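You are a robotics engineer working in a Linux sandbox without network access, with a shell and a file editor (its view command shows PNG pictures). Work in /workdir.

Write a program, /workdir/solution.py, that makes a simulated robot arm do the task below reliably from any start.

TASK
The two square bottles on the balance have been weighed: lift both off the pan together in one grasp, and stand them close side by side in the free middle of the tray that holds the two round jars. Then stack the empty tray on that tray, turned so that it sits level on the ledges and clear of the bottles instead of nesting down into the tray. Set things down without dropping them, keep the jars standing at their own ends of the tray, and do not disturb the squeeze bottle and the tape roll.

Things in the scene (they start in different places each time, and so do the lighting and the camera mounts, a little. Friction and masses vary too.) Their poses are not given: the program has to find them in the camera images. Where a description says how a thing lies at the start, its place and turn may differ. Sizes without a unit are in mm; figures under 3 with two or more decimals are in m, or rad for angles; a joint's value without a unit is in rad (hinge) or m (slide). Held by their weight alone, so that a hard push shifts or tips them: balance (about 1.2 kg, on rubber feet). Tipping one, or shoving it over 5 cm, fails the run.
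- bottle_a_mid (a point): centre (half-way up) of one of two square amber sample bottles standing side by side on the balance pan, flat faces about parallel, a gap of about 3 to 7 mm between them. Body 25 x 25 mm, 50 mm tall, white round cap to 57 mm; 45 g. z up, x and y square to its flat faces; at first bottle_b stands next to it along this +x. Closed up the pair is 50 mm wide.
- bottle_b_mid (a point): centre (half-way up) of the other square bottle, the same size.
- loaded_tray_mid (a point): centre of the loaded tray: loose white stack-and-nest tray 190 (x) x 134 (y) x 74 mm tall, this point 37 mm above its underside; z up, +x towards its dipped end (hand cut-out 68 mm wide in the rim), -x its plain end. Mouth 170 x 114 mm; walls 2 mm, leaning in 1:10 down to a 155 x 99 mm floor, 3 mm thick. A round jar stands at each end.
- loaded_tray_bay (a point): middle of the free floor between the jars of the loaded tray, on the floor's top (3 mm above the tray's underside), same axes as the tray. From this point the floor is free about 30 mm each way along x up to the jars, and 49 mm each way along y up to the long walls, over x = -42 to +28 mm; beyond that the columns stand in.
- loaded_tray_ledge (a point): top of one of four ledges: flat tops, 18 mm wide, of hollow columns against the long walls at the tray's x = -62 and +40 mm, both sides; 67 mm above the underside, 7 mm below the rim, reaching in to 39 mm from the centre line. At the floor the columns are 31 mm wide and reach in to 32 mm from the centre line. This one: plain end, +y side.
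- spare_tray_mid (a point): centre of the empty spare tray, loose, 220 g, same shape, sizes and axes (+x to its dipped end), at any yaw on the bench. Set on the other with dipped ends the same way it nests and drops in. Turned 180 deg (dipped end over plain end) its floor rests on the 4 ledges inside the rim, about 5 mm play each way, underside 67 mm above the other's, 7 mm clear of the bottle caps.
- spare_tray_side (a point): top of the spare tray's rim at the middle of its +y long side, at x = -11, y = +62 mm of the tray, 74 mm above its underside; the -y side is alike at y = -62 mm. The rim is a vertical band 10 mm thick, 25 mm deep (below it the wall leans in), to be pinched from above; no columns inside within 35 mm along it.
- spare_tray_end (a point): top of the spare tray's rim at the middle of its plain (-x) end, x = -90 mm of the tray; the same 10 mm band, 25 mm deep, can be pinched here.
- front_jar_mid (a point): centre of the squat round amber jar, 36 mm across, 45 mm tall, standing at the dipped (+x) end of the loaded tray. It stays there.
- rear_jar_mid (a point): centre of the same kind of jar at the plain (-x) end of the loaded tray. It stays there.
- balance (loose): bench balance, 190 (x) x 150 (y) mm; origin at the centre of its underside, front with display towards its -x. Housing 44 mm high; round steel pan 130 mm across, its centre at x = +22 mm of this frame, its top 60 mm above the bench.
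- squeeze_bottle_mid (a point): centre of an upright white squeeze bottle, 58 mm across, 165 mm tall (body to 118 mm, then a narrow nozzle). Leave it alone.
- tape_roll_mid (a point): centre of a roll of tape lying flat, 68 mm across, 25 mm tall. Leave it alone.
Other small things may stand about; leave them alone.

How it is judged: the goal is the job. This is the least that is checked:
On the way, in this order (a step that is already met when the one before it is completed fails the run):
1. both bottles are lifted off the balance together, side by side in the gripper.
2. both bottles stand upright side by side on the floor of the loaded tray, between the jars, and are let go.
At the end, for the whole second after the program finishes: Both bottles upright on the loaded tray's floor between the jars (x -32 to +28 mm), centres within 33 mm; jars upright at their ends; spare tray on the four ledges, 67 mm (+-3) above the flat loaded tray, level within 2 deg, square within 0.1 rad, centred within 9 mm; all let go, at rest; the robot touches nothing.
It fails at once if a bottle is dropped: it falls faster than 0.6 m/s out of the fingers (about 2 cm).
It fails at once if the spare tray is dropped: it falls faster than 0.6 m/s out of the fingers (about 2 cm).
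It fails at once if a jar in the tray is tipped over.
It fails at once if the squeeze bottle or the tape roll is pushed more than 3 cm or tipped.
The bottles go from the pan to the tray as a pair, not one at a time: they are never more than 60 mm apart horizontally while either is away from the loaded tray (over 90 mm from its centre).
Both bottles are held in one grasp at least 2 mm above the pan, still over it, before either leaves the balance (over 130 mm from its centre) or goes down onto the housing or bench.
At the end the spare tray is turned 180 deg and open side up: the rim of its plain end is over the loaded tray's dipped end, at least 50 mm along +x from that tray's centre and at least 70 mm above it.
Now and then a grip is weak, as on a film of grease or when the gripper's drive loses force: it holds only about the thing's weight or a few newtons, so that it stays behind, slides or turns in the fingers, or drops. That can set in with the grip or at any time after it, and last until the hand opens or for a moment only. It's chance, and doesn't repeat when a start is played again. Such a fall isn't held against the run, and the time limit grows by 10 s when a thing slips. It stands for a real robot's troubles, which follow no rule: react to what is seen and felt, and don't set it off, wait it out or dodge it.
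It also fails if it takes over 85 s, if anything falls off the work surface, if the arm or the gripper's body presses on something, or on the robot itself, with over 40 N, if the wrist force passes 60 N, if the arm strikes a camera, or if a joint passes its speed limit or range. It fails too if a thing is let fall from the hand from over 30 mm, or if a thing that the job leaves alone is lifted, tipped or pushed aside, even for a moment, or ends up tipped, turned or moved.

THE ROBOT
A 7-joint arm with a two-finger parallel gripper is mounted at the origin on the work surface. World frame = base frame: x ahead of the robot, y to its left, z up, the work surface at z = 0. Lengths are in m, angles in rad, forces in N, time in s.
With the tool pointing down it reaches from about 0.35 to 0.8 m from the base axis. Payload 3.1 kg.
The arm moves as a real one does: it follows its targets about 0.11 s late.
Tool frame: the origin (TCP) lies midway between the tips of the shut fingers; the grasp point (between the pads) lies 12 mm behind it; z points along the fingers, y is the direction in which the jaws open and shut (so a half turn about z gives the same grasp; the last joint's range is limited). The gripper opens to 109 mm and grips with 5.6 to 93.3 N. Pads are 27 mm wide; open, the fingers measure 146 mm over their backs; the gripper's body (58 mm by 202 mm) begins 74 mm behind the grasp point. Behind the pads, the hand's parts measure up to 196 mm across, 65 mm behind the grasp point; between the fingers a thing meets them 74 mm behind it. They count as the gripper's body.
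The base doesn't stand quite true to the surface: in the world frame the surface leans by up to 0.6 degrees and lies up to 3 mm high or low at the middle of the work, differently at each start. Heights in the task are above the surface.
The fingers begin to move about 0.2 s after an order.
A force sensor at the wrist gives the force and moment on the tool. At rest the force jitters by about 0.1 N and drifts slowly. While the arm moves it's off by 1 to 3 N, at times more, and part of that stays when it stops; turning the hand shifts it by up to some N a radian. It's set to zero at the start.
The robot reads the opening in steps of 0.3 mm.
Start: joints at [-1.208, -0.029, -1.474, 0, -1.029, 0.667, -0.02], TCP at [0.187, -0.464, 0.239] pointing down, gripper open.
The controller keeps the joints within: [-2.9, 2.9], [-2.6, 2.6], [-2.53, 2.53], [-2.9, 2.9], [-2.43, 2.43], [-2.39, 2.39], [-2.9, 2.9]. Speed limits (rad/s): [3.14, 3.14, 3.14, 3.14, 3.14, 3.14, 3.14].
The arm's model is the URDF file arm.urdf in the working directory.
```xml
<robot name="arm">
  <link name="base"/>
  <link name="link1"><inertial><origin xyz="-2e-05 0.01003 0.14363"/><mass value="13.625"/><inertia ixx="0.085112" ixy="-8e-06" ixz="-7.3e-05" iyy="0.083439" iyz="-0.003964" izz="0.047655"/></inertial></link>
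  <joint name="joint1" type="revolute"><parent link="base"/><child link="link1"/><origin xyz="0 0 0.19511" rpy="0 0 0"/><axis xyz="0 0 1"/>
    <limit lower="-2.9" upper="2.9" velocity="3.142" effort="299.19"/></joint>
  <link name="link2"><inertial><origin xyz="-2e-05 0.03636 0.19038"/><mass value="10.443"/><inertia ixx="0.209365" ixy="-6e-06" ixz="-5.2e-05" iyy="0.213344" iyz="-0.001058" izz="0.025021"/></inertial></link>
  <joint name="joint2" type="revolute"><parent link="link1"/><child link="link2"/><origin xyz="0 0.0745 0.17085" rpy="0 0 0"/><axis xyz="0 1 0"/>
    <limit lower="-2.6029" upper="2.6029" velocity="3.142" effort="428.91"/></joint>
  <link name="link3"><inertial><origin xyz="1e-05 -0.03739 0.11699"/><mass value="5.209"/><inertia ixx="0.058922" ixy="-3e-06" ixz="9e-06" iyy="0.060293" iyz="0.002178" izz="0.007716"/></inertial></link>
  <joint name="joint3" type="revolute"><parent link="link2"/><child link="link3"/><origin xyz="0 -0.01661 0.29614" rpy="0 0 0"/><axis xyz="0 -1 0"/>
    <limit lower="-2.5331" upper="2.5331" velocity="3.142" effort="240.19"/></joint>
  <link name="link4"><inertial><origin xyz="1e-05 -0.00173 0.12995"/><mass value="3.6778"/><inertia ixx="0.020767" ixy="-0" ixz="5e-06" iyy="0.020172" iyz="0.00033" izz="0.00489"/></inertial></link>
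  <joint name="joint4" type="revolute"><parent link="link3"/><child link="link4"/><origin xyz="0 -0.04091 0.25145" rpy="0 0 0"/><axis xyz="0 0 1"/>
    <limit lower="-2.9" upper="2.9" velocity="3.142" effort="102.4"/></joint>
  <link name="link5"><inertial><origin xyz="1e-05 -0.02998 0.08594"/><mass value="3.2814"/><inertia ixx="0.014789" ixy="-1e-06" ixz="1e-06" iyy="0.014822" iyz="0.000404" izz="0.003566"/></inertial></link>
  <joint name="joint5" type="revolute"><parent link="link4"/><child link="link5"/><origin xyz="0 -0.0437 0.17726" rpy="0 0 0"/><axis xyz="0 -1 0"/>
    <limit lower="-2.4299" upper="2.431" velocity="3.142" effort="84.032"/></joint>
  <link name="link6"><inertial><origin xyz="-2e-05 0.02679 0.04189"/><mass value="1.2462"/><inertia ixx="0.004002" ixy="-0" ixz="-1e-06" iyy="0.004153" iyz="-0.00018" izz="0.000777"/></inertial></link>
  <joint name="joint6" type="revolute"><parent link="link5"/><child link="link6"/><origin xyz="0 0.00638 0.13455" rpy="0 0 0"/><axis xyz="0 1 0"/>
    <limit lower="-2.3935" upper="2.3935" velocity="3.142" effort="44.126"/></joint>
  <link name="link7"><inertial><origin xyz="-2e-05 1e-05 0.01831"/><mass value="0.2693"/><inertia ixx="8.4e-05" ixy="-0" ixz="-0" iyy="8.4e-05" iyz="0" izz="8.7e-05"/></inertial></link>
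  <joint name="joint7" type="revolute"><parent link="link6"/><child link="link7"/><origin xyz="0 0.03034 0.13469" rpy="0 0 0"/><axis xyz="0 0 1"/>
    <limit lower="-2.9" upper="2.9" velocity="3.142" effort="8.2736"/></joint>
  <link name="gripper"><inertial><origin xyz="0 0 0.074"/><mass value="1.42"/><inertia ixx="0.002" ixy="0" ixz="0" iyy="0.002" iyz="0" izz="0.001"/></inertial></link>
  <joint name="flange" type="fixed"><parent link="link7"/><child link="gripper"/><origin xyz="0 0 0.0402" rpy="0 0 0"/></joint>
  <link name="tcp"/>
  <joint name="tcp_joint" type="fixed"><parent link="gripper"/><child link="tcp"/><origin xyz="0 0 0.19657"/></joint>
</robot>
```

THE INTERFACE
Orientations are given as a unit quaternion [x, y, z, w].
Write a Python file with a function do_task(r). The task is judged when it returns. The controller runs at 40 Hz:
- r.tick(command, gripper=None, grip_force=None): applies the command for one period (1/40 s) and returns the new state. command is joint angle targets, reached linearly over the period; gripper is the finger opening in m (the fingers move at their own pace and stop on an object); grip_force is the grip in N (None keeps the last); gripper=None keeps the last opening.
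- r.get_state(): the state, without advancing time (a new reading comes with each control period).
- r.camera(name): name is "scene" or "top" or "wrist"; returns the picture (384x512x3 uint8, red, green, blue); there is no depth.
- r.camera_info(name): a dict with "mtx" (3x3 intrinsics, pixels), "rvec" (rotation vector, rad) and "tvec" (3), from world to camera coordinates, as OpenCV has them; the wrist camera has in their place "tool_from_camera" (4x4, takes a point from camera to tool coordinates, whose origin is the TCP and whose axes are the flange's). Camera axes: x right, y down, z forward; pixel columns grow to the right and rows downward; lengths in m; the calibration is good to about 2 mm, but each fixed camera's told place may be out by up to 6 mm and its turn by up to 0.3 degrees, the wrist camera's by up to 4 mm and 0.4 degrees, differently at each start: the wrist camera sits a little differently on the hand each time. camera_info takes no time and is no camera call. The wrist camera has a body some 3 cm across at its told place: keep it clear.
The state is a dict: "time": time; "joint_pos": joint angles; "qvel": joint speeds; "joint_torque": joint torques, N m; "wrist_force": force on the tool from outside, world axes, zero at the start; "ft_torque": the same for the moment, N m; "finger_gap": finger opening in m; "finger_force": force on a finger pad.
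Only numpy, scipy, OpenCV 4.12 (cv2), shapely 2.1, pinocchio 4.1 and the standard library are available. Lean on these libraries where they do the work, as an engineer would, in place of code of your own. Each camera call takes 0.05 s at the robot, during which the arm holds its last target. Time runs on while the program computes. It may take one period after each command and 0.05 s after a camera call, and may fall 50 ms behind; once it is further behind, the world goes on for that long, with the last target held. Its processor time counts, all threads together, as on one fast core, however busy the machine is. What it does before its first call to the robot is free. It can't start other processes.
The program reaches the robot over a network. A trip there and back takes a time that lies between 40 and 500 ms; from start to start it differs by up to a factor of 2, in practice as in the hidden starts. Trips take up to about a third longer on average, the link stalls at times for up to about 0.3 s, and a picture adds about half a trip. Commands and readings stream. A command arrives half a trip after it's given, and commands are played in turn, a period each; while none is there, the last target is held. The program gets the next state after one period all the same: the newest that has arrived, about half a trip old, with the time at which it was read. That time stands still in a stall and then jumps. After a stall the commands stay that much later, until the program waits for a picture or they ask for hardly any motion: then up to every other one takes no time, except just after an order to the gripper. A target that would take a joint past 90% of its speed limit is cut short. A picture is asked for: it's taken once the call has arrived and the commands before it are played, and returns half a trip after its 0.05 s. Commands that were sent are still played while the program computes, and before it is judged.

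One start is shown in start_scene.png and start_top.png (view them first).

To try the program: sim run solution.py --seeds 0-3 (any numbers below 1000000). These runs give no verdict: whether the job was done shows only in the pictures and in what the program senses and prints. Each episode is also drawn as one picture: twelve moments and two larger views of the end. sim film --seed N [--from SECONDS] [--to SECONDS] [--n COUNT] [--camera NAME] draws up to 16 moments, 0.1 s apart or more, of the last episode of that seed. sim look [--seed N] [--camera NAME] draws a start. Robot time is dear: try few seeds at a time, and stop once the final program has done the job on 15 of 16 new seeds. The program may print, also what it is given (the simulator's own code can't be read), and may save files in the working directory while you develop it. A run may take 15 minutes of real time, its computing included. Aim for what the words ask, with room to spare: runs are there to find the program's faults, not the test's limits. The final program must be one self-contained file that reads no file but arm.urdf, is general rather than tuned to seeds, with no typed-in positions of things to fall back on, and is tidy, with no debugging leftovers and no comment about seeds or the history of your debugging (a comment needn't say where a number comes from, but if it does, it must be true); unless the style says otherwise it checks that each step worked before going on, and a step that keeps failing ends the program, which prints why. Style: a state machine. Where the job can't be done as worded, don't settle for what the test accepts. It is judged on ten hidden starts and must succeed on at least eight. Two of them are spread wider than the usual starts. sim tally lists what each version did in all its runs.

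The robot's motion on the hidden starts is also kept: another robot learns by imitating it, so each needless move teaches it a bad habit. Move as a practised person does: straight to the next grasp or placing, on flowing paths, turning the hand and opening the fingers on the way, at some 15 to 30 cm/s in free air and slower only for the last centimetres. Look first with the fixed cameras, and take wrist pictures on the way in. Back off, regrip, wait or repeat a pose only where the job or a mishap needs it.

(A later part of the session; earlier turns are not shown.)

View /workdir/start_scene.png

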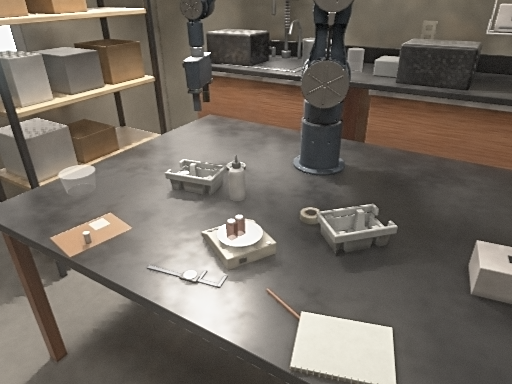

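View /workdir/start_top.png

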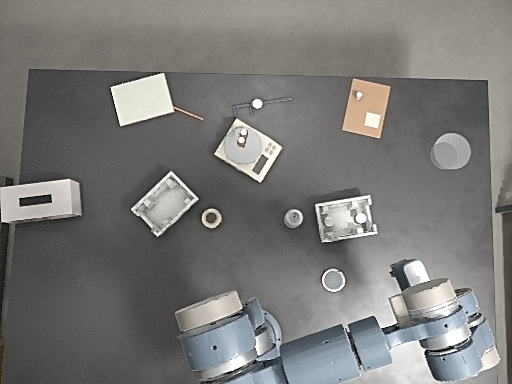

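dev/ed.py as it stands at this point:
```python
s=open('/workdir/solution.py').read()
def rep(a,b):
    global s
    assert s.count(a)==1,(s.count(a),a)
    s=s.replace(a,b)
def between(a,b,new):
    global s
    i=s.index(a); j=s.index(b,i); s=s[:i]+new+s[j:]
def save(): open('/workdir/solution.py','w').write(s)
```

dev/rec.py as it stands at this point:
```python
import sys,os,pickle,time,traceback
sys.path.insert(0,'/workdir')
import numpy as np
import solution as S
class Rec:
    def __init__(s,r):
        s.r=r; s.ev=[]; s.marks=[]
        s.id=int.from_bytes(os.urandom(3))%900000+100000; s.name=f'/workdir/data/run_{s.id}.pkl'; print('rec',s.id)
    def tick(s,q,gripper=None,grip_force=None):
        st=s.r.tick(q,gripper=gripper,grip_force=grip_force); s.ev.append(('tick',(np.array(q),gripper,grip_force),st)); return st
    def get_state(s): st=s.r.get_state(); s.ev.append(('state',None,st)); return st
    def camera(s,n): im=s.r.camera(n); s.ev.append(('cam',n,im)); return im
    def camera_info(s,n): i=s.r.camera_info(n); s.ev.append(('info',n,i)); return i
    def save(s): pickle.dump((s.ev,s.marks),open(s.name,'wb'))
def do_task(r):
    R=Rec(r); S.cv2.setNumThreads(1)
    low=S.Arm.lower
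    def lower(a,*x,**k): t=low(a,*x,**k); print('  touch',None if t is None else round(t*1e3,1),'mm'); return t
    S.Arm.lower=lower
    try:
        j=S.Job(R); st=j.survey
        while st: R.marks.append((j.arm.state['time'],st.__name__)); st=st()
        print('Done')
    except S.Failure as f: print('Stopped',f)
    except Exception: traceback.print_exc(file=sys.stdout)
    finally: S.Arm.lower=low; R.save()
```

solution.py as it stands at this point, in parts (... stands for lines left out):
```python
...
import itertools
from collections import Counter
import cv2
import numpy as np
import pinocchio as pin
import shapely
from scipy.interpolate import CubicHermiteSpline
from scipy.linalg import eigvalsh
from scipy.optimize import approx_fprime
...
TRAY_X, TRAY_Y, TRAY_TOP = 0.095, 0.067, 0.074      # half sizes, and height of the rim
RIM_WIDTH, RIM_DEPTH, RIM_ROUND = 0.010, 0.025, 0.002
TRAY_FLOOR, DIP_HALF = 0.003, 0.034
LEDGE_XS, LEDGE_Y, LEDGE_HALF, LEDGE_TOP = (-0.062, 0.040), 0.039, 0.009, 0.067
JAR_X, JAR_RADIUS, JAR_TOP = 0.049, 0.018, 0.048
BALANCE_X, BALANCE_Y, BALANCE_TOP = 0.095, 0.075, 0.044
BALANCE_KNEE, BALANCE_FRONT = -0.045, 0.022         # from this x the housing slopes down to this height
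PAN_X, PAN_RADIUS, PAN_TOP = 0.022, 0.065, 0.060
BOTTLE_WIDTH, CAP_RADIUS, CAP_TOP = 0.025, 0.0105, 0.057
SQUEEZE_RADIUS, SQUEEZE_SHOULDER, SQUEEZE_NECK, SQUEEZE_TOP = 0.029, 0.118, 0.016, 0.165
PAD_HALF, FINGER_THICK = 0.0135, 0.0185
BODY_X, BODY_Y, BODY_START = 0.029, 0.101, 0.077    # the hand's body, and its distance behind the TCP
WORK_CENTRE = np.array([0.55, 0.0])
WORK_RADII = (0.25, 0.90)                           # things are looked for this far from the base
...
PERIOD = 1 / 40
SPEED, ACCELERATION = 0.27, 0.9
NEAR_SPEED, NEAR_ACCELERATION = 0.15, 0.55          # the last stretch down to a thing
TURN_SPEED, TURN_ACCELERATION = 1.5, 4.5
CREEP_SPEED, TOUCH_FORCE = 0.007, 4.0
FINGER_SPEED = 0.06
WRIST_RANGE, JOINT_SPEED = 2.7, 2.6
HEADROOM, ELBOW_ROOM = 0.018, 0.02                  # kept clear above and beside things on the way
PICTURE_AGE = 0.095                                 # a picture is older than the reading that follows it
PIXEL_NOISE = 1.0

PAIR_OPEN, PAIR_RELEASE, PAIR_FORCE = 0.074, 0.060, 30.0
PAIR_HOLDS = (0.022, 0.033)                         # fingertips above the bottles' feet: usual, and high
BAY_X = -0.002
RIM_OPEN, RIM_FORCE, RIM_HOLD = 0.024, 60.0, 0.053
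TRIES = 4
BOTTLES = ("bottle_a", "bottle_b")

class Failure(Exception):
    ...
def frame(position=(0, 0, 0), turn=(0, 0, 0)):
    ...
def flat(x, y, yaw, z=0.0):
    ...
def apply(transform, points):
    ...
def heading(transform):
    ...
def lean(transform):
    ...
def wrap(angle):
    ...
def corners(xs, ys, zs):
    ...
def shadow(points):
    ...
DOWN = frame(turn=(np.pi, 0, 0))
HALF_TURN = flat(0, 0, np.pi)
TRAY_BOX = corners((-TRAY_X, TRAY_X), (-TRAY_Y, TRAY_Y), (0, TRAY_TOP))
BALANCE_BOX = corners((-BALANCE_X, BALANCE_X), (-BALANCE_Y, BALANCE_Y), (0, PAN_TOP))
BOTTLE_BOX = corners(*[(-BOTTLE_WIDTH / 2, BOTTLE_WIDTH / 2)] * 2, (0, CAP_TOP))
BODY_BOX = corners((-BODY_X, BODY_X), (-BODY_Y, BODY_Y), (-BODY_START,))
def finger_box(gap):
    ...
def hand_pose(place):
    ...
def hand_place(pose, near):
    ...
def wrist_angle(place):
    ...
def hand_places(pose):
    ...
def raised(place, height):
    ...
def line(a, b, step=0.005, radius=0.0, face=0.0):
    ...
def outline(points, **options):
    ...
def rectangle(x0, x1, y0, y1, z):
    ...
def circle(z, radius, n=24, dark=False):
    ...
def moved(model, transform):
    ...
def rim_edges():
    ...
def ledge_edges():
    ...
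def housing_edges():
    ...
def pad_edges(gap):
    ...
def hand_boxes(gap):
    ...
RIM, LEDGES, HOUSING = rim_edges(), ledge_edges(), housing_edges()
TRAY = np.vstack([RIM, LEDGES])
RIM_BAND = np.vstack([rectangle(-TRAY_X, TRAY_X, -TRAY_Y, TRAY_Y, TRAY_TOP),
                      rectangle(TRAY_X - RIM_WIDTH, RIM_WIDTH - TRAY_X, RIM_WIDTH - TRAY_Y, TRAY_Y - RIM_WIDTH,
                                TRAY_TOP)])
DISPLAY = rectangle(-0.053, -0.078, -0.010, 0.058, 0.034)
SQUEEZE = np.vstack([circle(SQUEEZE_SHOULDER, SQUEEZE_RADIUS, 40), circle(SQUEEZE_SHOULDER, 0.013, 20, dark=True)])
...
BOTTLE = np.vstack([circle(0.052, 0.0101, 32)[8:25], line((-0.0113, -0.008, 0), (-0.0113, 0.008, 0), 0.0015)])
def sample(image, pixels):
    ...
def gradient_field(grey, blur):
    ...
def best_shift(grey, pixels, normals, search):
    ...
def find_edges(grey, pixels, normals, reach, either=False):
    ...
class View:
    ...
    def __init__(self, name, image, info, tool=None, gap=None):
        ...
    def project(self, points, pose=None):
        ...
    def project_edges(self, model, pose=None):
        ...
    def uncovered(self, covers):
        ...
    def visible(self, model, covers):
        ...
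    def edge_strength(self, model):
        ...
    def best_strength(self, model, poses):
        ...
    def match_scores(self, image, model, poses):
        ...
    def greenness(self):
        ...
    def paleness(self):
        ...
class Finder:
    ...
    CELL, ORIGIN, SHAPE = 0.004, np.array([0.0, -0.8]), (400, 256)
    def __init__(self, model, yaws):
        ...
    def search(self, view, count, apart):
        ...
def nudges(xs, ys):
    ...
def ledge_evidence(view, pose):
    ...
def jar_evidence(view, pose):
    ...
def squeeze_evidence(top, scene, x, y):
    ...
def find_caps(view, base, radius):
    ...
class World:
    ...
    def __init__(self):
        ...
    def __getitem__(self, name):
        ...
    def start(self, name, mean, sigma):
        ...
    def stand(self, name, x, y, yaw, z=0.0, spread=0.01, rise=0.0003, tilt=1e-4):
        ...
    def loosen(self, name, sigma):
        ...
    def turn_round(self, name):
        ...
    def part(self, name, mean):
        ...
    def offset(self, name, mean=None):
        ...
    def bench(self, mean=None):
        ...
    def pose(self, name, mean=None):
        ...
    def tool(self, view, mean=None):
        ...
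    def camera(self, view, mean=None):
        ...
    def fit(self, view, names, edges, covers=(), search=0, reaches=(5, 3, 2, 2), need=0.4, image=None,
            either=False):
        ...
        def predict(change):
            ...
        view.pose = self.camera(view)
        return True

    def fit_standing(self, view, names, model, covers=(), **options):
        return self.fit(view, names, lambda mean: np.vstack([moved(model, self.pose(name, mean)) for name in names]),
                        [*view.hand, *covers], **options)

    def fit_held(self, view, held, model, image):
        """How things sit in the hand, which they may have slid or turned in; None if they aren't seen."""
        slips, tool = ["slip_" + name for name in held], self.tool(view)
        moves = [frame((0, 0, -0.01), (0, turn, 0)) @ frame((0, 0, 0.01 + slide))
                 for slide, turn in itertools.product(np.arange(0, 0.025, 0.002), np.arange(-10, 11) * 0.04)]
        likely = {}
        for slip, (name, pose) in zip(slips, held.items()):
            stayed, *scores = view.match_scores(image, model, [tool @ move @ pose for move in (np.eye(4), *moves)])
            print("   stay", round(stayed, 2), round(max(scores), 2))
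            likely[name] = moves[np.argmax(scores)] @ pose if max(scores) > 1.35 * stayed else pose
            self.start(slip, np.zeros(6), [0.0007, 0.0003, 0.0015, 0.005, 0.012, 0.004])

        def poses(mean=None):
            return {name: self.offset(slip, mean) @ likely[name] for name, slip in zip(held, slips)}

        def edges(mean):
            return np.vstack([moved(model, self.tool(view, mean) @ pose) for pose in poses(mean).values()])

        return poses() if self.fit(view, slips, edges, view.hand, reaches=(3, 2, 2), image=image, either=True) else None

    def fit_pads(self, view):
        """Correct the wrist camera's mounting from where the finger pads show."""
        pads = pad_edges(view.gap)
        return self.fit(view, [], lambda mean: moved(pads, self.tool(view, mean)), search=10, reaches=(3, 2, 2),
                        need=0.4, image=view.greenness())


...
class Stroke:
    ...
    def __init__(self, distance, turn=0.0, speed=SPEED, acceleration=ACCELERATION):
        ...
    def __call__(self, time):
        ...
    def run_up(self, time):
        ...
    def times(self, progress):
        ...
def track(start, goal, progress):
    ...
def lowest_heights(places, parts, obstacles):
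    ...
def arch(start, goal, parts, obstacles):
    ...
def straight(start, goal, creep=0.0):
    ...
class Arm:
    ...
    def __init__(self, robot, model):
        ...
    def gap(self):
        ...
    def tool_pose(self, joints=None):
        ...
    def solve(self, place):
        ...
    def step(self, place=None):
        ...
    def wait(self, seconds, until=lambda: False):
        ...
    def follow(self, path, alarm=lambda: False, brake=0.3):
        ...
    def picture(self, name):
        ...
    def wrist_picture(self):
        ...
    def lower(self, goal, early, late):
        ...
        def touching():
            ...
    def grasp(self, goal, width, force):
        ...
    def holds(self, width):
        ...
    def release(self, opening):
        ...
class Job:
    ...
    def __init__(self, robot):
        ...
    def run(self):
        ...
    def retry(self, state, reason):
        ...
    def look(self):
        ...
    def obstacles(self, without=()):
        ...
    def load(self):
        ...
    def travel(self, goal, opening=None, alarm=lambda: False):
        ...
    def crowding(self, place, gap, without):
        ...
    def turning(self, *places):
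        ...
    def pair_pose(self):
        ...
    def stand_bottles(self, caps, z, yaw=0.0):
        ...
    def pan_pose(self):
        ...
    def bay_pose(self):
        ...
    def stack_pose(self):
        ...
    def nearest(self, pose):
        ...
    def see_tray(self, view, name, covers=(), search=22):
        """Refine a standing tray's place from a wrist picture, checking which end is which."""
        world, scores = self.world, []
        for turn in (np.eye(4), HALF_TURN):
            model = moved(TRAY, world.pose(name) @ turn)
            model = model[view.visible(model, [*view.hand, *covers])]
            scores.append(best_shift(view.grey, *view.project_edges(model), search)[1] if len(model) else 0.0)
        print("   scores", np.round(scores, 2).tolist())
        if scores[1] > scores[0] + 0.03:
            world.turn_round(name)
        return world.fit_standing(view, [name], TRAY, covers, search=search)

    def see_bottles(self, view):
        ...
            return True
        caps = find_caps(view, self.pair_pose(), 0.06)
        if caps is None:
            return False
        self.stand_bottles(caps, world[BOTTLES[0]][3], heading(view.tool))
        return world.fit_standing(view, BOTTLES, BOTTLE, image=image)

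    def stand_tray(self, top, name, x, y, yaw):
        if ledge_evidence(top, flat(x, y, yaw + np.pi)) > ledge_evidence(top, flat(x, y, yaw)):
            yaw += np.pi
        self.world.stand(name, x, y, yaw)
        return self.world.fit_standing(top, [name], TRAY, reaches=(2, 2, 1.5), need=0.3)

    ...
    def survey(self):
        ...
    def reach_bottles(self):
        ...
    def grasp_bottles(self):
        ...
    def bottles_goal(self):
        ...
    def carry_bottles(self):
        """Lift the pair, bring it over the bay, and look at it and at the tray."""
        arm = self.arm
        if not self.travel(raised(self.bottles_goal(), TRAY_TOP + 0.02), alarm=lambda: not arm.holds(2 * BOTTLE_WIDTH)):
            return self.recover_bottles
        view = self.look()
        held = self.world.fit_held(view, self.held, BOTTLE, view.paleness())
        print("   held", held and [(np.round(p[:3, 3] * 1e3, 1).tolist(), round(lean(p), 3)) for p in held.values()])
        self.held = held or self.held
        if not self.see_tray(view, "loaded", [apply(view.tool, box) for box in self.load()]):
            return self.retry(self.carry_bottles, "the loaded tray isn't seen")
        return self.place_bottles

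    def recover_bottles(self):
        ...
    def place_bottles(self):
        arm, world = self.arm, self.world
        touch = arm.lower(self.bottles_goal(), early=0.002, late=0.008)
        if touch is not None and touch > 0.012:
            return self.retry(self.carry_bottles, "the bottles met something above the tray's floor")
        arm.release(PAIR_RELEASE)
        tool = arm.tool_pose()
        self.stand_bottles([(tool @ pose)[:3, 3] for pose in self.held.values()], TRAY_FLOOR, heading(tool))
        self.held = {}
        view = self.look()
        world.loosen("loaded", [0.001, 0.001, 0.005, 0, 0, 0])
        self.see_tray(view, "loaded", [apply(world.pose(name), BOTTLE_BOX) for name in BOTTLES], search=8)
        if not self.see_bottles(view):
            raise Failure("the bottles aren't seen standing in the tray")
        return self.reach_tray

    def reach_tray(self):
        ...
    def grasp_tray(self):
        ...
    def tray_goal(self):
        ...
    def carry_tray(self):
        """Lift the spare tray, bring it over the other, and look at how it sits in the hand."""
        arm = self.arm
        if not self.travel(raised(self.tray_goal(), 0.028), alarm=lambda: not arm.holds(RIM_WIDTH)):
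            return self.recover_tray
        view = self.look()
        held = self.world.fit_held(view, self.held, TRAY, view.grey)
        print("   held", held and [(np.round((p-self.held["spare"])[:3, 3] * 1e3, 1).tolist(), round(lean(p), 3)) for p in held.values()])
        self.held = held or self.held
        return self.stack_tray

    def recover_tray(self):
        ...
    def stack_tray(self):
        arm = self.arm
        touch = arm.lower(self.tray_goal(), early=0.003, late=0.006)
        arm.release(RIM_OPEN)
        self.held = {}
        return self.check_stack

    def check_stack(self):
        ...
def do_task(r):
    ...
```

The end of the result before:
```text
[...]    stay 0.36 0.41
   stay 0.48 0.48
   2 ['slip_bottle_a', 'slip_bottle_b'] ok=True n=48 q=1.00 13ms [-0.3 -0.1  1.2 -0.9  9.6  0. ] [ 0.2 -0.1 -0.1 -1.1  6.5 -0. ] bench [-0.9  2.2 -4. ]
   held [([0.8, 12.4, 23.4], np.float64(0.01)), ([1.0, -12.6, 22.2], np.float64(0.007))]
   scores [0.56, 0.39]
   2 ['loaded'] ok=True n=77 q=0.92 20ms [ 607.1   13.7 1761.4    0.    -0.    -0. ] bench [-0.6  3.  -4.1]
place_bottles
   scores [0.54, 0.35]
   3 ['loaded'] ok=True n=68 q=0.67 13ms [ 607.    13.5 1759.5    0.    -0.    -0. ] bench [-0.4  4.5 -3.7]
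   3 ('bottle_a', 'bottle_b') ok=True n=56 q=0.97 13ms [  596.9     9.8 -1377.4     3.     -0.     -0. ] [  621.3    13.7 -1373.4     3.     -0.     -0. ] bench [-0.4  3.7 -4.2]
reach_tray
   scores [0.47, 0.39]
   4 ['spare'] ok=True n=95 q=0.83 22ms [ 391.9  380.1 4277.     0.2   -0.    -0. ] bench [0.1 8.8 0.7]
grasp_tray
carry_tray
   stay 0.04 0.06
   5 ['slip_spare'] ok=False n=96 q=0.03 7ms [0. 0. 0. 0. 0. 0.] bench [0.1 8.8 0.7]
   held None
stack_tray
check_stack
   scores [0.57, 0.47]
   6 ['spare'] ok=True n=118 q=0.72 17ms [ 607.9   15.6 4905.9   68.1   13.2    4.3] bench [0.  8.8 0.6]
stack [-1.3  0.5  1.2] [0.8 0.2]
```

```bash
cd /workdir; python - <<'E'
import sys; sys.path.insert(0,'dev')
from ed import *
between("    def fit_held","    def fit_pads",'''    def fit_held(self, view, held, model, image, shift):
        """Where things sit in the hand, near where `held` has them (`shift` along x); None if not there."""
        slips = ["slip_" + name for name in held]
        for slip in slips:
            self.start(slip, np.zeros(6), [shift, 0.0003, 0.0015, 0.005, 0.012, 0.004])

        def poses(mean=None):
            return {name: self.offset(slip, mean) @ held[name] for name, slip in zip(held, slips)}

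        def edges(mean):
            return np.vstack([moved(model, self.tool(view, mean) @ pose) for pose in poses(mean).values()])

        found = self.fit(view, slips, edges, view.hand, reaches=(4, 2, 2), need=0.55, image=image, either=True)
        return poses() if found else None

    def find_slipped(self, view, held, model, image):
        """The likeliest poses of held things, had they slid or turned between the pads."""
        moves = [frame((0, 0, -0.01), (0, turn, 0)) @ frame((0, 0, 0.01 + slide))
                 for slide, turn in itertools.product(np.arange(0, 0.025, 0.002), np.arange(-12, 13) * 0.03)]
        tool = self.tool(view)
        return {name: moves[view.match_scores(image, model, [tool @ move @ pose for move in moves]).argmax()] @ pose
                for name, pose in held.items()}

''')
rep('''    def stand_tray(''','''    def see_load(self, view, model, image, shift):
        """Update how the load sits in the hand; returns how unsure its height is."""
        world = self.world
        held, doubt = world.fit_held(view, self.held, model, image, shift), 0.002
        if held is None:
            held = world.fit_held(view, world.find_slipped(view, self.held, model, image), model, image, shift)
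            doubt = 0.015 if held is None else 0.005
        print("   held", doubt, round(world.q, 2), held and [(np.round((p-self.held[n])[:3, 3] * 1e3, 1).tolist(), round(float(lean(p)), 3)) for n, p in held.items()])
        self.held = held or self.held
        return doubt

    def stand_tray(''')
between("        held = self.world.fit_held(view, self.held, BOTTLE","        if not self.see_tray(view, \"loaded\", [apply(view.tool","        self.doubt = self.see_load(view, BOTTLE, view.paleness(), 0.0015)\n")
between("        held = self.world.fit_held(view, self.held, TRAY","        return self.stack_tray","        self.doubt = self.see_load(view, TRAY, view.grey, 0.0007)\n")
rep("early=0.002, late=0.008","early=self.doubt, late=0.008")
rep("early=0.003, late=0.006","early=self.doubt + 0.001, late=0.006")
rep("0.074, 0.060, 30.0","0.074, 0.060, 20.0")
rep('''        print("   scores", np.round(scores, 2).tolist())\n''','')
save()
E
sim run dev/rec.py --seeds 1-12 | grep -v -e drawn -e printed | sed 's/(forces smoothed.*limit)//'
```

```text
seed 1: ran (20.42 s, 0.3 s of it while the program computed)
  peaks : {'wrist_N': 8.64, 'joint_speed': 0.21}
    rec 267040
       held 0.002 0.91 [([-2.0, 0.1, 1.3], 0.014), ([0.2, 0.0, 0.7], 0.016)]
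      touch -0.2 mm
       held 0.002 0.75 [([-0.0, -0.1, -0.0], 0.001)]
      touch 0.9 mm
    stack [-0.2  0.3  1.5] [0.03 0.1 ]
    Done
seed 2: ran (23.12 s, 0.47 s of it while the program computed)
  peaks : {'wrist_N': 12.13, 'joint_speed': 0.36}
    rec 222380
       held 0.002 0.91 [([1.0, -0.1, 0.2], 0.006), ([0.6, -0.1, 0.1], 0.005)]
      touch 0.7 mm
       held 0.002 0.91 [([-0.0, -0.0, 0.7], 0.004)]
      touch 0.4 mm
    stack [-0.4 -0.5  0.7] [0.07 0.01]
    Done
seed 3: ran (22.71 s, 0.45 s of it while the program computed)
  peaks : {'wrist_N': 6.85, 'joint_speed': 0.41}
    rec 727409
       held 0.002 1.0 [([0.4, -0.1, 0.2], 0.008), ([-1.3, -0.1, 1.3], 0.008)]
      touch -0.2 mm
       held 0.002 0.62 [([0.7, -0.1, 0.7], 0.001)]
      touch 0.4 mm
    stack [0.2 1.2 0.8] [ 0.46 -0.12]
    Done
seed 4: ran (22.71 s, 0.4 s of it while the program computed)
  peaks : {'wrist_N': 6.96, 'joint_speed': 0.43}
    rec 661694
       held 0.002 1.0 [([-0.5, 0.0, 0.7], 0.011), ([0.7, 0.0, -0.1], 0.006)]
      touch -1.4 mm
       held 0.002 0.84 [([0.5, 0.0, -0.2], 0.001)]
      touch 0.6 mm
    stack [-0.3 -0.4  1.8] [2.24 0.22]
    Done
seed 5: ran (20.37 s, 0.6 s of it while the program computed)
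  peaks : {'wrist_N': 6.67, 'joint_speed': 0.34}
    rec 154423
       held 0.002 1.0 [([-0.1, -0.1, 0.9], 0.009), ([0.4, -0.1, 0.2], 0.007)]
      touch -0.4 mm
       held 0.002 0.82 [([0.3, -0.2, -0.8], 0.001)]
      touch -0.1 mm
    stack [0.  0.8 1.2] [1.35 0.11]
    Done
seed 6: ran (20.74 s, 0.78 s of it while the program computed)
  peaks : {'wrist_N': 16.19, 'joint_speed': 0.64}
    rec 198204
       held 0.002 1.0 [([-0.8, -0.1, 1.5], 0.017), ([-0.7, -0.1, 1.1], 0.017)]
      touch -0.8 mm
       held 0.002 0.83 [([-0.1, -0.0, 0.1], 0.01)]
      touch 0.6 mm
    stack [ 0.4 -0.5  0.4] [0.53 0.03]
    Done
seed 7: ran (21.41 s, 0.71 s of it while the program computed)
  peaks : {'wrist_N': 9.03, 'joint_speed': 0.4}
    rec 416226
       held 0.002 1.0 [([-0.9, 0.0, 0.1], 0.001), ([0.4, 0.1, 0.0], 0.005)]
      touch 0.8 mm
       held 0.002 0.92 [([0.1, 0.1, -0.4], 0.003)]
      touch 1.1 mm
    stack [ 0.1 -0.2  1.9] [0.95 0.11]
    Done
seed 8: ran (24.47 s, 0.68 s of it while the program computed)
  peaks : {'wrist_N': 7.51, 'joint_speed': 0.2}
    rec 178261
       held 0.005 0.64 [([0.2, 0.1, 9.9], 0.005), ([-0.0, 0.1, 9.6], 0.001)]
      touch -7.6 mm
       held 0.002 0.77 [([1.2, -0.1, 0.5], 0.003)]
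      touch 1.2 mm
    stack [-0.9 -0.4  1. ] [0.34 0.04]
    Done
seed 9: ran (20.67 s, 0.75 s of it while the program computed)
  peaks : {'wrist_N': 8.9, 'joint_speed': 0.37}
    rec 489487
       held 0.002 1.0 [([1.5, -0.2, 0.6], 0.01), ([2.4, -0.1, -0.2], 0.015)]
      touch 0.2 mm
       held 0.005 0.62 [([1.7, 0.1, -0.5], 0.029)]
      touch 2.8 mm
    stack [0.  2.9 1.7] [ 1.83 -0.03]
    Done
seed 10: ran (20.47 s, 0.71 s of it while the program computed)
  peaks : {'wrist_N': 7.9, 'joint_speed': 0.43}
    rec 641796
       held 0.002 0.91 [([-0.6, 0.1, 0.6], 0.012), ([1.2, 0.0, 0.3], 0.016)]
      touch -0.0 mm
       held 0.002 0.95 [([-0.1, -0.1, -0.1], 0.008)]
      touch 1.6 mm
    stack [1.3 0.6 1.9] [ 0.86 -0.04]
    Done
seed 11: ran (24.11 s, 0.93 s of it while the program computed)
  peaks : {'wrist_N': 10.33, 'joint_speed': 0.21}
    rec 962580
       held 0.002 0.9 [([-0.2, 0.1, 0.7], 0.014), ([-0.8, 0.0, 0.7], 0.011)]
      touch 0.3 mm
       held 0.002 0.63 [([-0.2, 0.2, 2.7], 0.008)]
      touch 1.9 mm
    stack [ 0.3 -0.7  1.5] [ 0.79 -0.02]
    Done
seed 12: ran (21.23 s, 0.78 s of it while the program computed)
  peaks : {'wrist_N': 4.56, 'joint_speed': 0.43}
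    rec 239045
       held 0.002 0.91 [([-0.7, -0.0, 0.7], 0.012), ([0.6, -0.0, 0.5], 0.012)]
      touch -2.3 mm
       held 0.002 0.84 [([0.2, 0.0, -0.3], 0.001)]
      touch -0.5 mm
    stack [ 0.3 -0.6  0.3] [0.46 0.06]
    Done
12 run
```

```bash
cd /workdir; for n in 661694 178261 489487; do python dev/replay.py $n | grep -v '\[\] ok'; cp /tmp/m.png /tmp/r$n.png; done; python -c "
import cv2,numpy as np
a,b,c=[cv2.imread(f'/tmp/r{n}.png') for n in (661694,178261,489487)]
cv2.imwrite('/tmp/m.png',np.vstack([a[960:],b[:480],c[960:]]))"
```

View /tmp/m.png

```text
survey
reach_bottles
   1 ['balance'] ok=True n=112 q=0.61 14ms [ 537.2   -8.6 5557.4    0.    -0.    -0. ] bench [ 1.8 -3.3 -1.1]
   1 ('bottle_a', 'bottle_b') ok=True n=56 q=0.94 17ms [  560.8   -21.4 -2529.3    60.     -0.      0. ] [  543.      5.2 -2488.1    60.     -0.      0. ] bench [ 1.4 -2.3  0.8]
grasp_bottles
carry_bottles
   2 ['slip_bottle_a', 'slip_bottle_b'] ok=True n=48 q=1.00 10ms [-0.7  0.   0.7  0.2 11.2  0. ] [ 0.6  0.  -0.1  0.3  6.1 -0. ] bench [ 1.6 -1.9  0.6]
   held 0.002 1.0 [([-0.5, 0.0, 0.7], 0.011), ([0.7, 0.0, -0.1], 0.006)]
   2 ['loaded'] ok=True n=91 q=0.92 15ms [ 627.8  245.5 5634.7    0.     0.     0. ] bench [ 1.6 -1.7  1. ]
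place_bottles
   3 ['loaded'] ok=True n=82 q=0.77 13ms [ 627.9  245.9 5633.1    0.     0.     0. ] bench [ 1.8 -0.7  2.5]
   3 ('bottle_a', 'bottle_b') ok=True n=56 q=1.00 19ms [ 633.5  257.9 -655.     3.    -0.    -0. ] [ 620.  237. -650.    3.   -0.   -0.] bench [ 2.  -1.8  0.7]
reach_tray
   4 ['spare'] ok=True n=117 q=0.92 11ms [ 469.  -345.  4590.8    0.1    0.     0. ] bench [ 2.6 -3.4  0.2]
grasp_tray
carry_tray
   5 ['slip_spare'] ok=True n=82 q=0.84 8ms [ 0.6  0.  -0.2  0.1 -1.4 -1.8] bench [ 2.7 -3.4  0.2]
   held 0.002 0.84 [([0.5, 0.0, -0.2], 0.001)]
stack_tray
check_stack
   6 ['spare'] ok=True n=115 q=0.86 13ms [ 629.5  248.6 8780.9   69.   -37.4  -11.3] bench [ 2.7 -3.3  0.1]
stack [-0.3 -0.4  1.8] [2.2 0.2]
survey
reach_bottles
   1 ['balance'] ok=True n=100 q=1.00 21ms [580.7  76.2 345.4   0.    0.   -0. ] bench [ 1.5  3.1 -5.4]
   1 ('bottle_a', 'bottle_b') ok=True n=56 q=0.65 26ms [  607.8    57.5 -2772.3    60.      0.     -0. ] [  596.2    85.3 -2774.7    60.      0.     -0. ] bench [ 1.4  2.6 -4.3]
grasp_bottles
carry_bottles
   2 ['slip_bottle_a', 'slip_bottle_b'] ok=False n=48 q=0.32 13ms [0. 0. 0. 0. 0. 0.] [0. 0. 0. 0. 0. 0.] bench [ 1.2  2.5 -4.2]
   2 ['slip_bottle_a', 'slip_bottle_b'] ok=True n=50 q=0.64 13ms [ 0.   0.1 -0.1  0.7  5.   0. ] [-0.1  0.1 -0.4  0.8  0.2  0.1] bench [ 1.2  2.5 -4.2]
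   held 0.005 0.64 [([0.2, 0.1, 9.9], 0.005), ([-0.0, 0.1, 9.6], 0.001)]
   2 ['loaded'] ok=True n=79 q=0.85 25ms [ 497.6 -334.8 5062.9    0.    -0.     0. ] bench [ 1.4  3.2 -3.8]
place_bottles
   3 ['loaded'] ok=True n=70 q=0.59 22ms [ 498.3 -334.4 5061.     0.    -0.     0. ] bench [ 1.7  4.1 -2.9]
   3 ('bottle_a', 'bottle_b') ok=True n=53 q=0.91 25ms [ 486.5 -340.1 1940.6    3.     0.    -0. ] [ 509.9 -331.9 1920.2    3.    -0.    -0. ] bench [ 2.1  6.  -2. ]
reach_tray
   4 ['spare'] ok=True n=119 q=0.95 19ms [ 550.9  290.5 1766.8   -0.    -0.     0. ] bench [ 1.   2.4 -3.2]
grasp_tray
carry_tray
   5 ['slip_spare'] ok=True n=83 q=0.77 10ms [ 1.1 -0.2  0.5 -1.   2.4 -0.5] bench [ 1.3  2.4 -3.1]
   held 0.002 0.77 [([1.2, -0.1, 0.5], 0.003)]
stack_tray
check_stack
   6 ['spare'] ok=True n=117 q=0.86 20ms [ 498.7 -334.9 8205.6   68.2    3.2   -5. ] bench [ 1.3  2.4 -3.1]
stack [-0.9 -0.4  1. ] [0.3 0. ]
survey
reach_bottles
   1 ['balance'] ok=True n=86 q=0.89 12ms [ 407.9 -175.7  680.4    0.    -0.     0. ] bench [ 1.3 -1.3 -0.1]
   1 ('bottle_a', 'bottle_b') ok=True n=56 q=0.62 13ms [  413.7  -129.9 -2693.8    60.     -0.     -0. ] [  426.5  -156.3 -2664.9    60.     -0.     -0. ] bench [ 1.7 -0.7 -0.6]
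grasp_bottles
carry_bottles
   2 ['slip_bottle_a', 'slip_bottle_b'] ok=True n=47 q=1.00 8ms [ 1.3 -0.2  0.6 -2.   9.5 -0.1] [ 2.  -0.1 -0.2 -1.3 15.1  0.2] bench [ 1.9 -0.7 -1.2]
   held 0.002 1.0 [([1.5, -0.2, 0.6], 0.01), ([2.4, -0.1, -0.2], 0.015)]
   2 ['loaded'] ok=True n=89 q=0.84 13ms [ 498.4  221.8 3138.6   -0.1    0.    -0. ] bench [ 0.8 -7.9 -3.5]
place_bottles
   3 ['loaded'] ok=True n=82 q=0.61 11ms [ 498.   221.7 3136.4   -0.1    0.    -0. ] bench [ 0.5 -8.2 -3.2]
   3 ('bottle_a', 'bottle_b') ok=True n=53 q=0.80 13ms [ 502.   234.3 3156.6    3.    -0.    -0. ] [ 500.9  209.6 3130.4    3.     0.    -0. ] bench [ 0.3 -7.4 -0.7]
reach_tray
   4 ['spare'] ok=True n=125 q=0.92 13ms [ 631.5  -63.9 3376.4   -0.1    0.    -0. ] bench [-0.2 -5.8  1.3]
grasp_tray
carry_tray
   5 ['slip_spare'] ok=False n=37 q=0.49 5ms [0. 0. 0. 0. 0. 0.] bench [-0.3 -5.9  1.2]
   5 ['slip_spare'] ok=True n=37 q=0.62 6ms [-0.2  0.  -0.3 -0.9 -1.  -1.9] bench [-0.4 -5.9  1.3]
   held 0.005 0.62 [([1.7, 0.1, -0.5], 0.029)]
stack_tray
check_stack
   6 ['spare'] ok=True n=115 q=0.77 12ms [ 497.   222.5 6278.3   68.8  -30.5    9.4] bench [-0.4 -5.9  1.4]
stack [0.  2.9 1.7] [ 1.8 -0. ]
```

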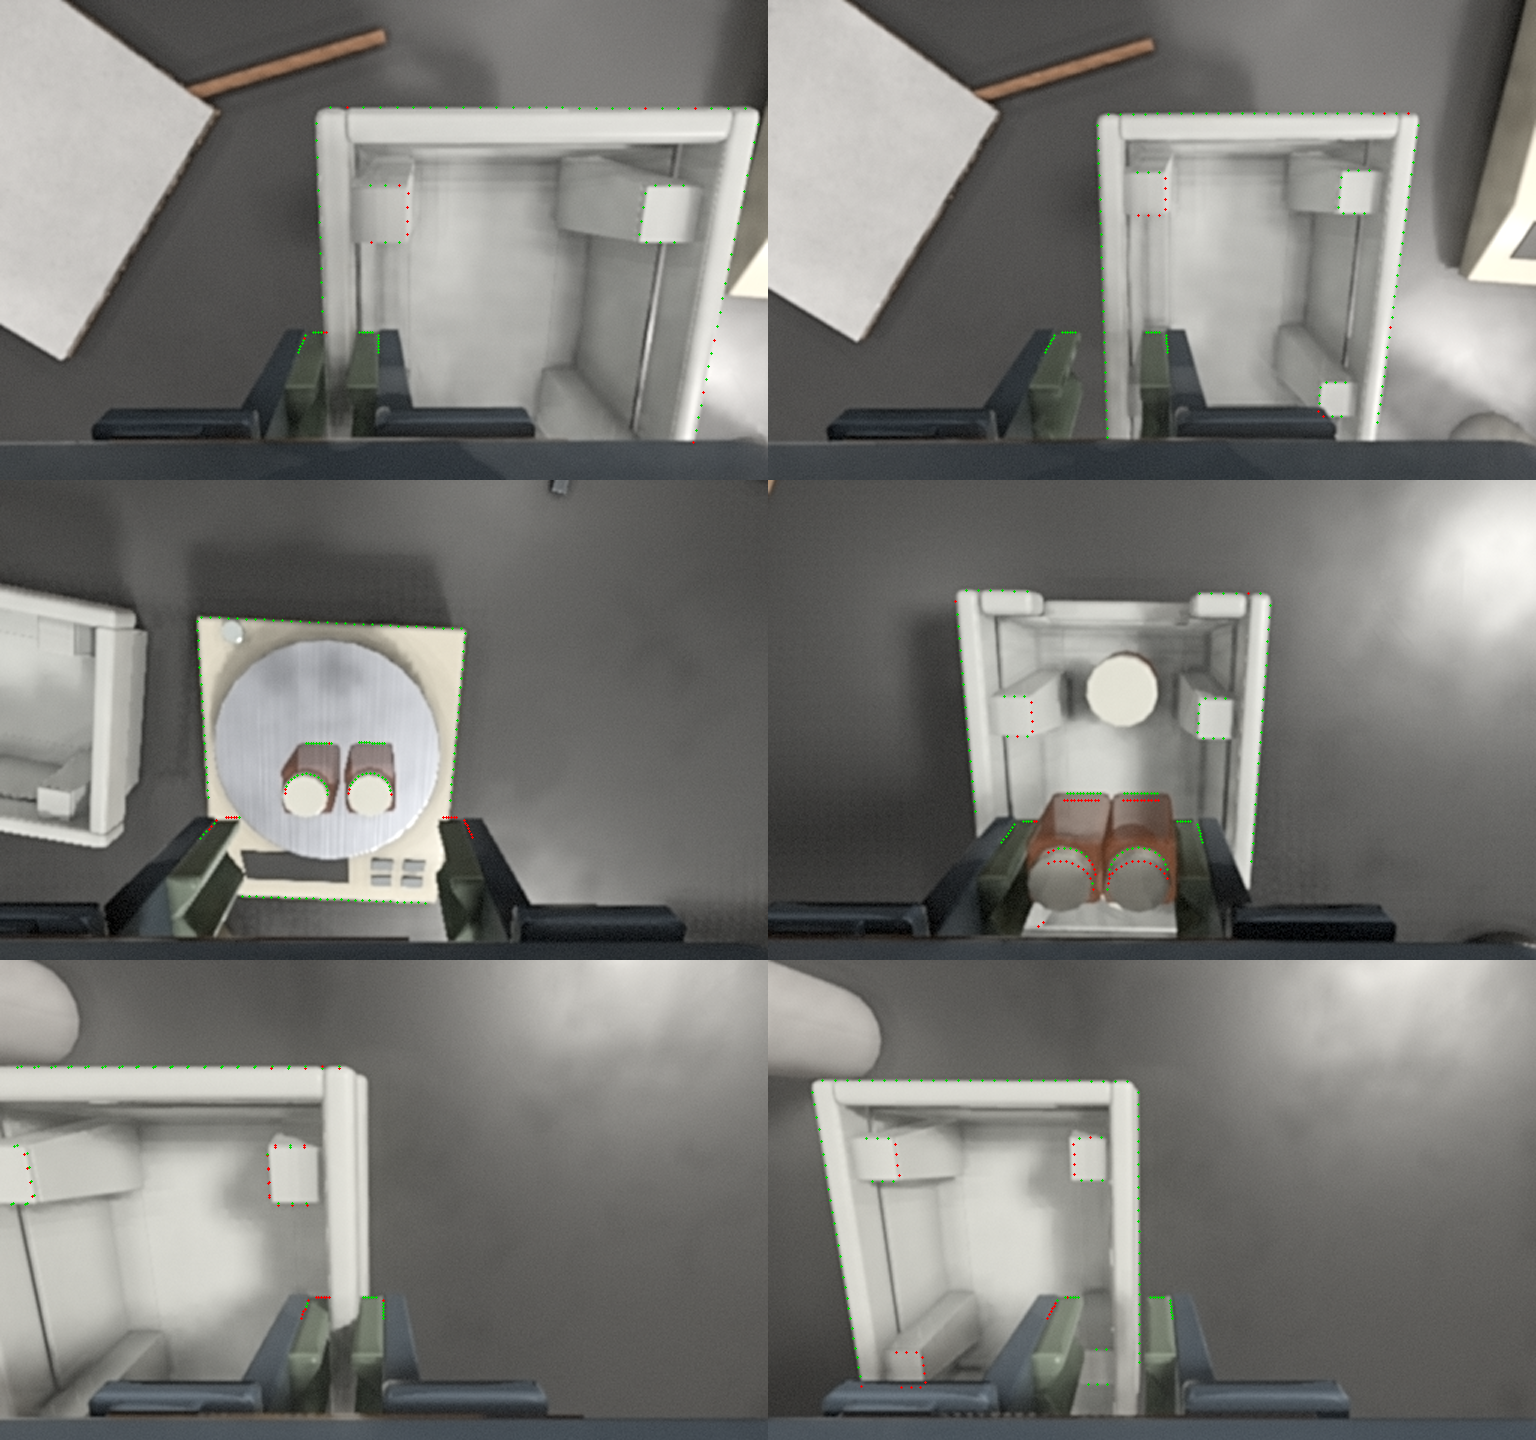

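```bash
cd /workdir; cat > dev/t_pad.py <<'E'
import sys,pickle,glob; sys.path.insert(0,'.')
from solution import *
np.set_printoptions(precision=1,suppress=True,linewidth=220)
def g2(v):
    r,g,b=cv2.split(cv2.GaussianBlur(v.image.astype(np.float32),(0,0),.8)); return 10*np.maximum(np.minimum(g-r,g-b),-4)
def g3(v):
    r,g,b=cv2.split(cv2.GaussianBlur(v.image.astype(np.float32),(0,0),.8)); return 10*np.minimum(g-r,g-b)
for nm,fn in(('old',View.greenness),('min',g3),('minclip',g2)):
  View.greenness=fn; Q=[];SD=[];MU=[]
  for f in sorted(glob.glob('data/run_??????.pkl')):
    ev,_=pickle.load(open(f,'rb')); info=next(e[2] for e in ev if e[0]=='info' and e[1]=='wrist'); o=[];q=[]
    for i,e in enumerate(ev):
        if e[0]=='cam' and e[1]=='wrist':
            v=View('wrist',e[2],info,np.eye(4),ev[i+1][2]['finger_gap']); W=World(); ok=W.fit_pads(v); q.append(W.q)
            o.append(v.project([[-.0114,0,0]])[0][0]-v.project([[-.0114,0,0]],v.mount)[0][0] if ok else [np.nan]*2)
    o=np.array(o); Q.append(q[:6]); SD.append(o[:6]-np.nanmedian(o,0)); MU.append(np.nanmedian(o,0))
  Q=np.array(Q);SD=np.array(SD); print(nm,'q10',np.percentile(Q,10,axis=0)*100,'fails',(Q<.4).sum(0),'\n sd',np.nanstd(SD,0).T*10,'max',np.nanmax(abs(SD),0).T,'mean',np.nanmean(SD,0).T,'\n mu',np.mean(MU,0),np.std(MU,0))
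E
python dev/t_pad.py
```

```text
old q10 [30.6 73.1 62.8 54.6 59.8 56.7] fails [2 1 0 1 0 0] 
 sd [[4.5 1.8 2.9 2.3 2.2 2.7]
 [3.3 1.4 3.3 1.2 2.3 1.5]] max [[0.9 0.4 0.4 0.4 0.4 0.6]
 [0.8 0.3 0.7 0.3 0.6 0.3]] mean [[-0.1  0.  -0.   0.  -0.1  0. ]
 [ 0.2  0.  -0.2 -0.1  0.1 -0. ]] 
 mu [0.2 0.9] [2.4 2.9]
min q10 [22.7 11.3 56.2 32.7 43.2 30.1] fails [3 5 0 3 1 2] 
 sd [[16.1  5.6  2.9  2.   4.8  4.6]
 [ 4.8  2.3  2.9  1.9  1.6  3.4]] max [[5.1 1.5 0.7 0.4 1.5 1.2]
 [1.2 0.4 0.7 0.7 0.4 0.7]] mean [[-0.7  0.3 -0.  -0.  -0.2  0.4]
 [ 0.1 -0.  -0.2 -0.3  0.2  0.1]] 
 mu [0.5 0.7] [2.4 2.9]
minclip q10 [26.1 11.3 56.2 32.7 43.2 30.1] fails [3 5 0 3 1 2] 
 sd [[4.2 5.7 2.7 2.1 4.7 4.8]
 [4.9 2.3 3.6 2.5 1.4 2.7]] max [[0.7 1.6 0.6 0.4 1.5 1.2]
 [1.5 0.4 1.1 0.8 0.4 0.6]] mean [[-0.2  0.3 -0.  -0.  -0.2  0.4]
 [ 0.2 -0.  -0.2 -0.4  0.1  0.1]] 
 mu [0.5 0.7] [2.4 2.9]
```

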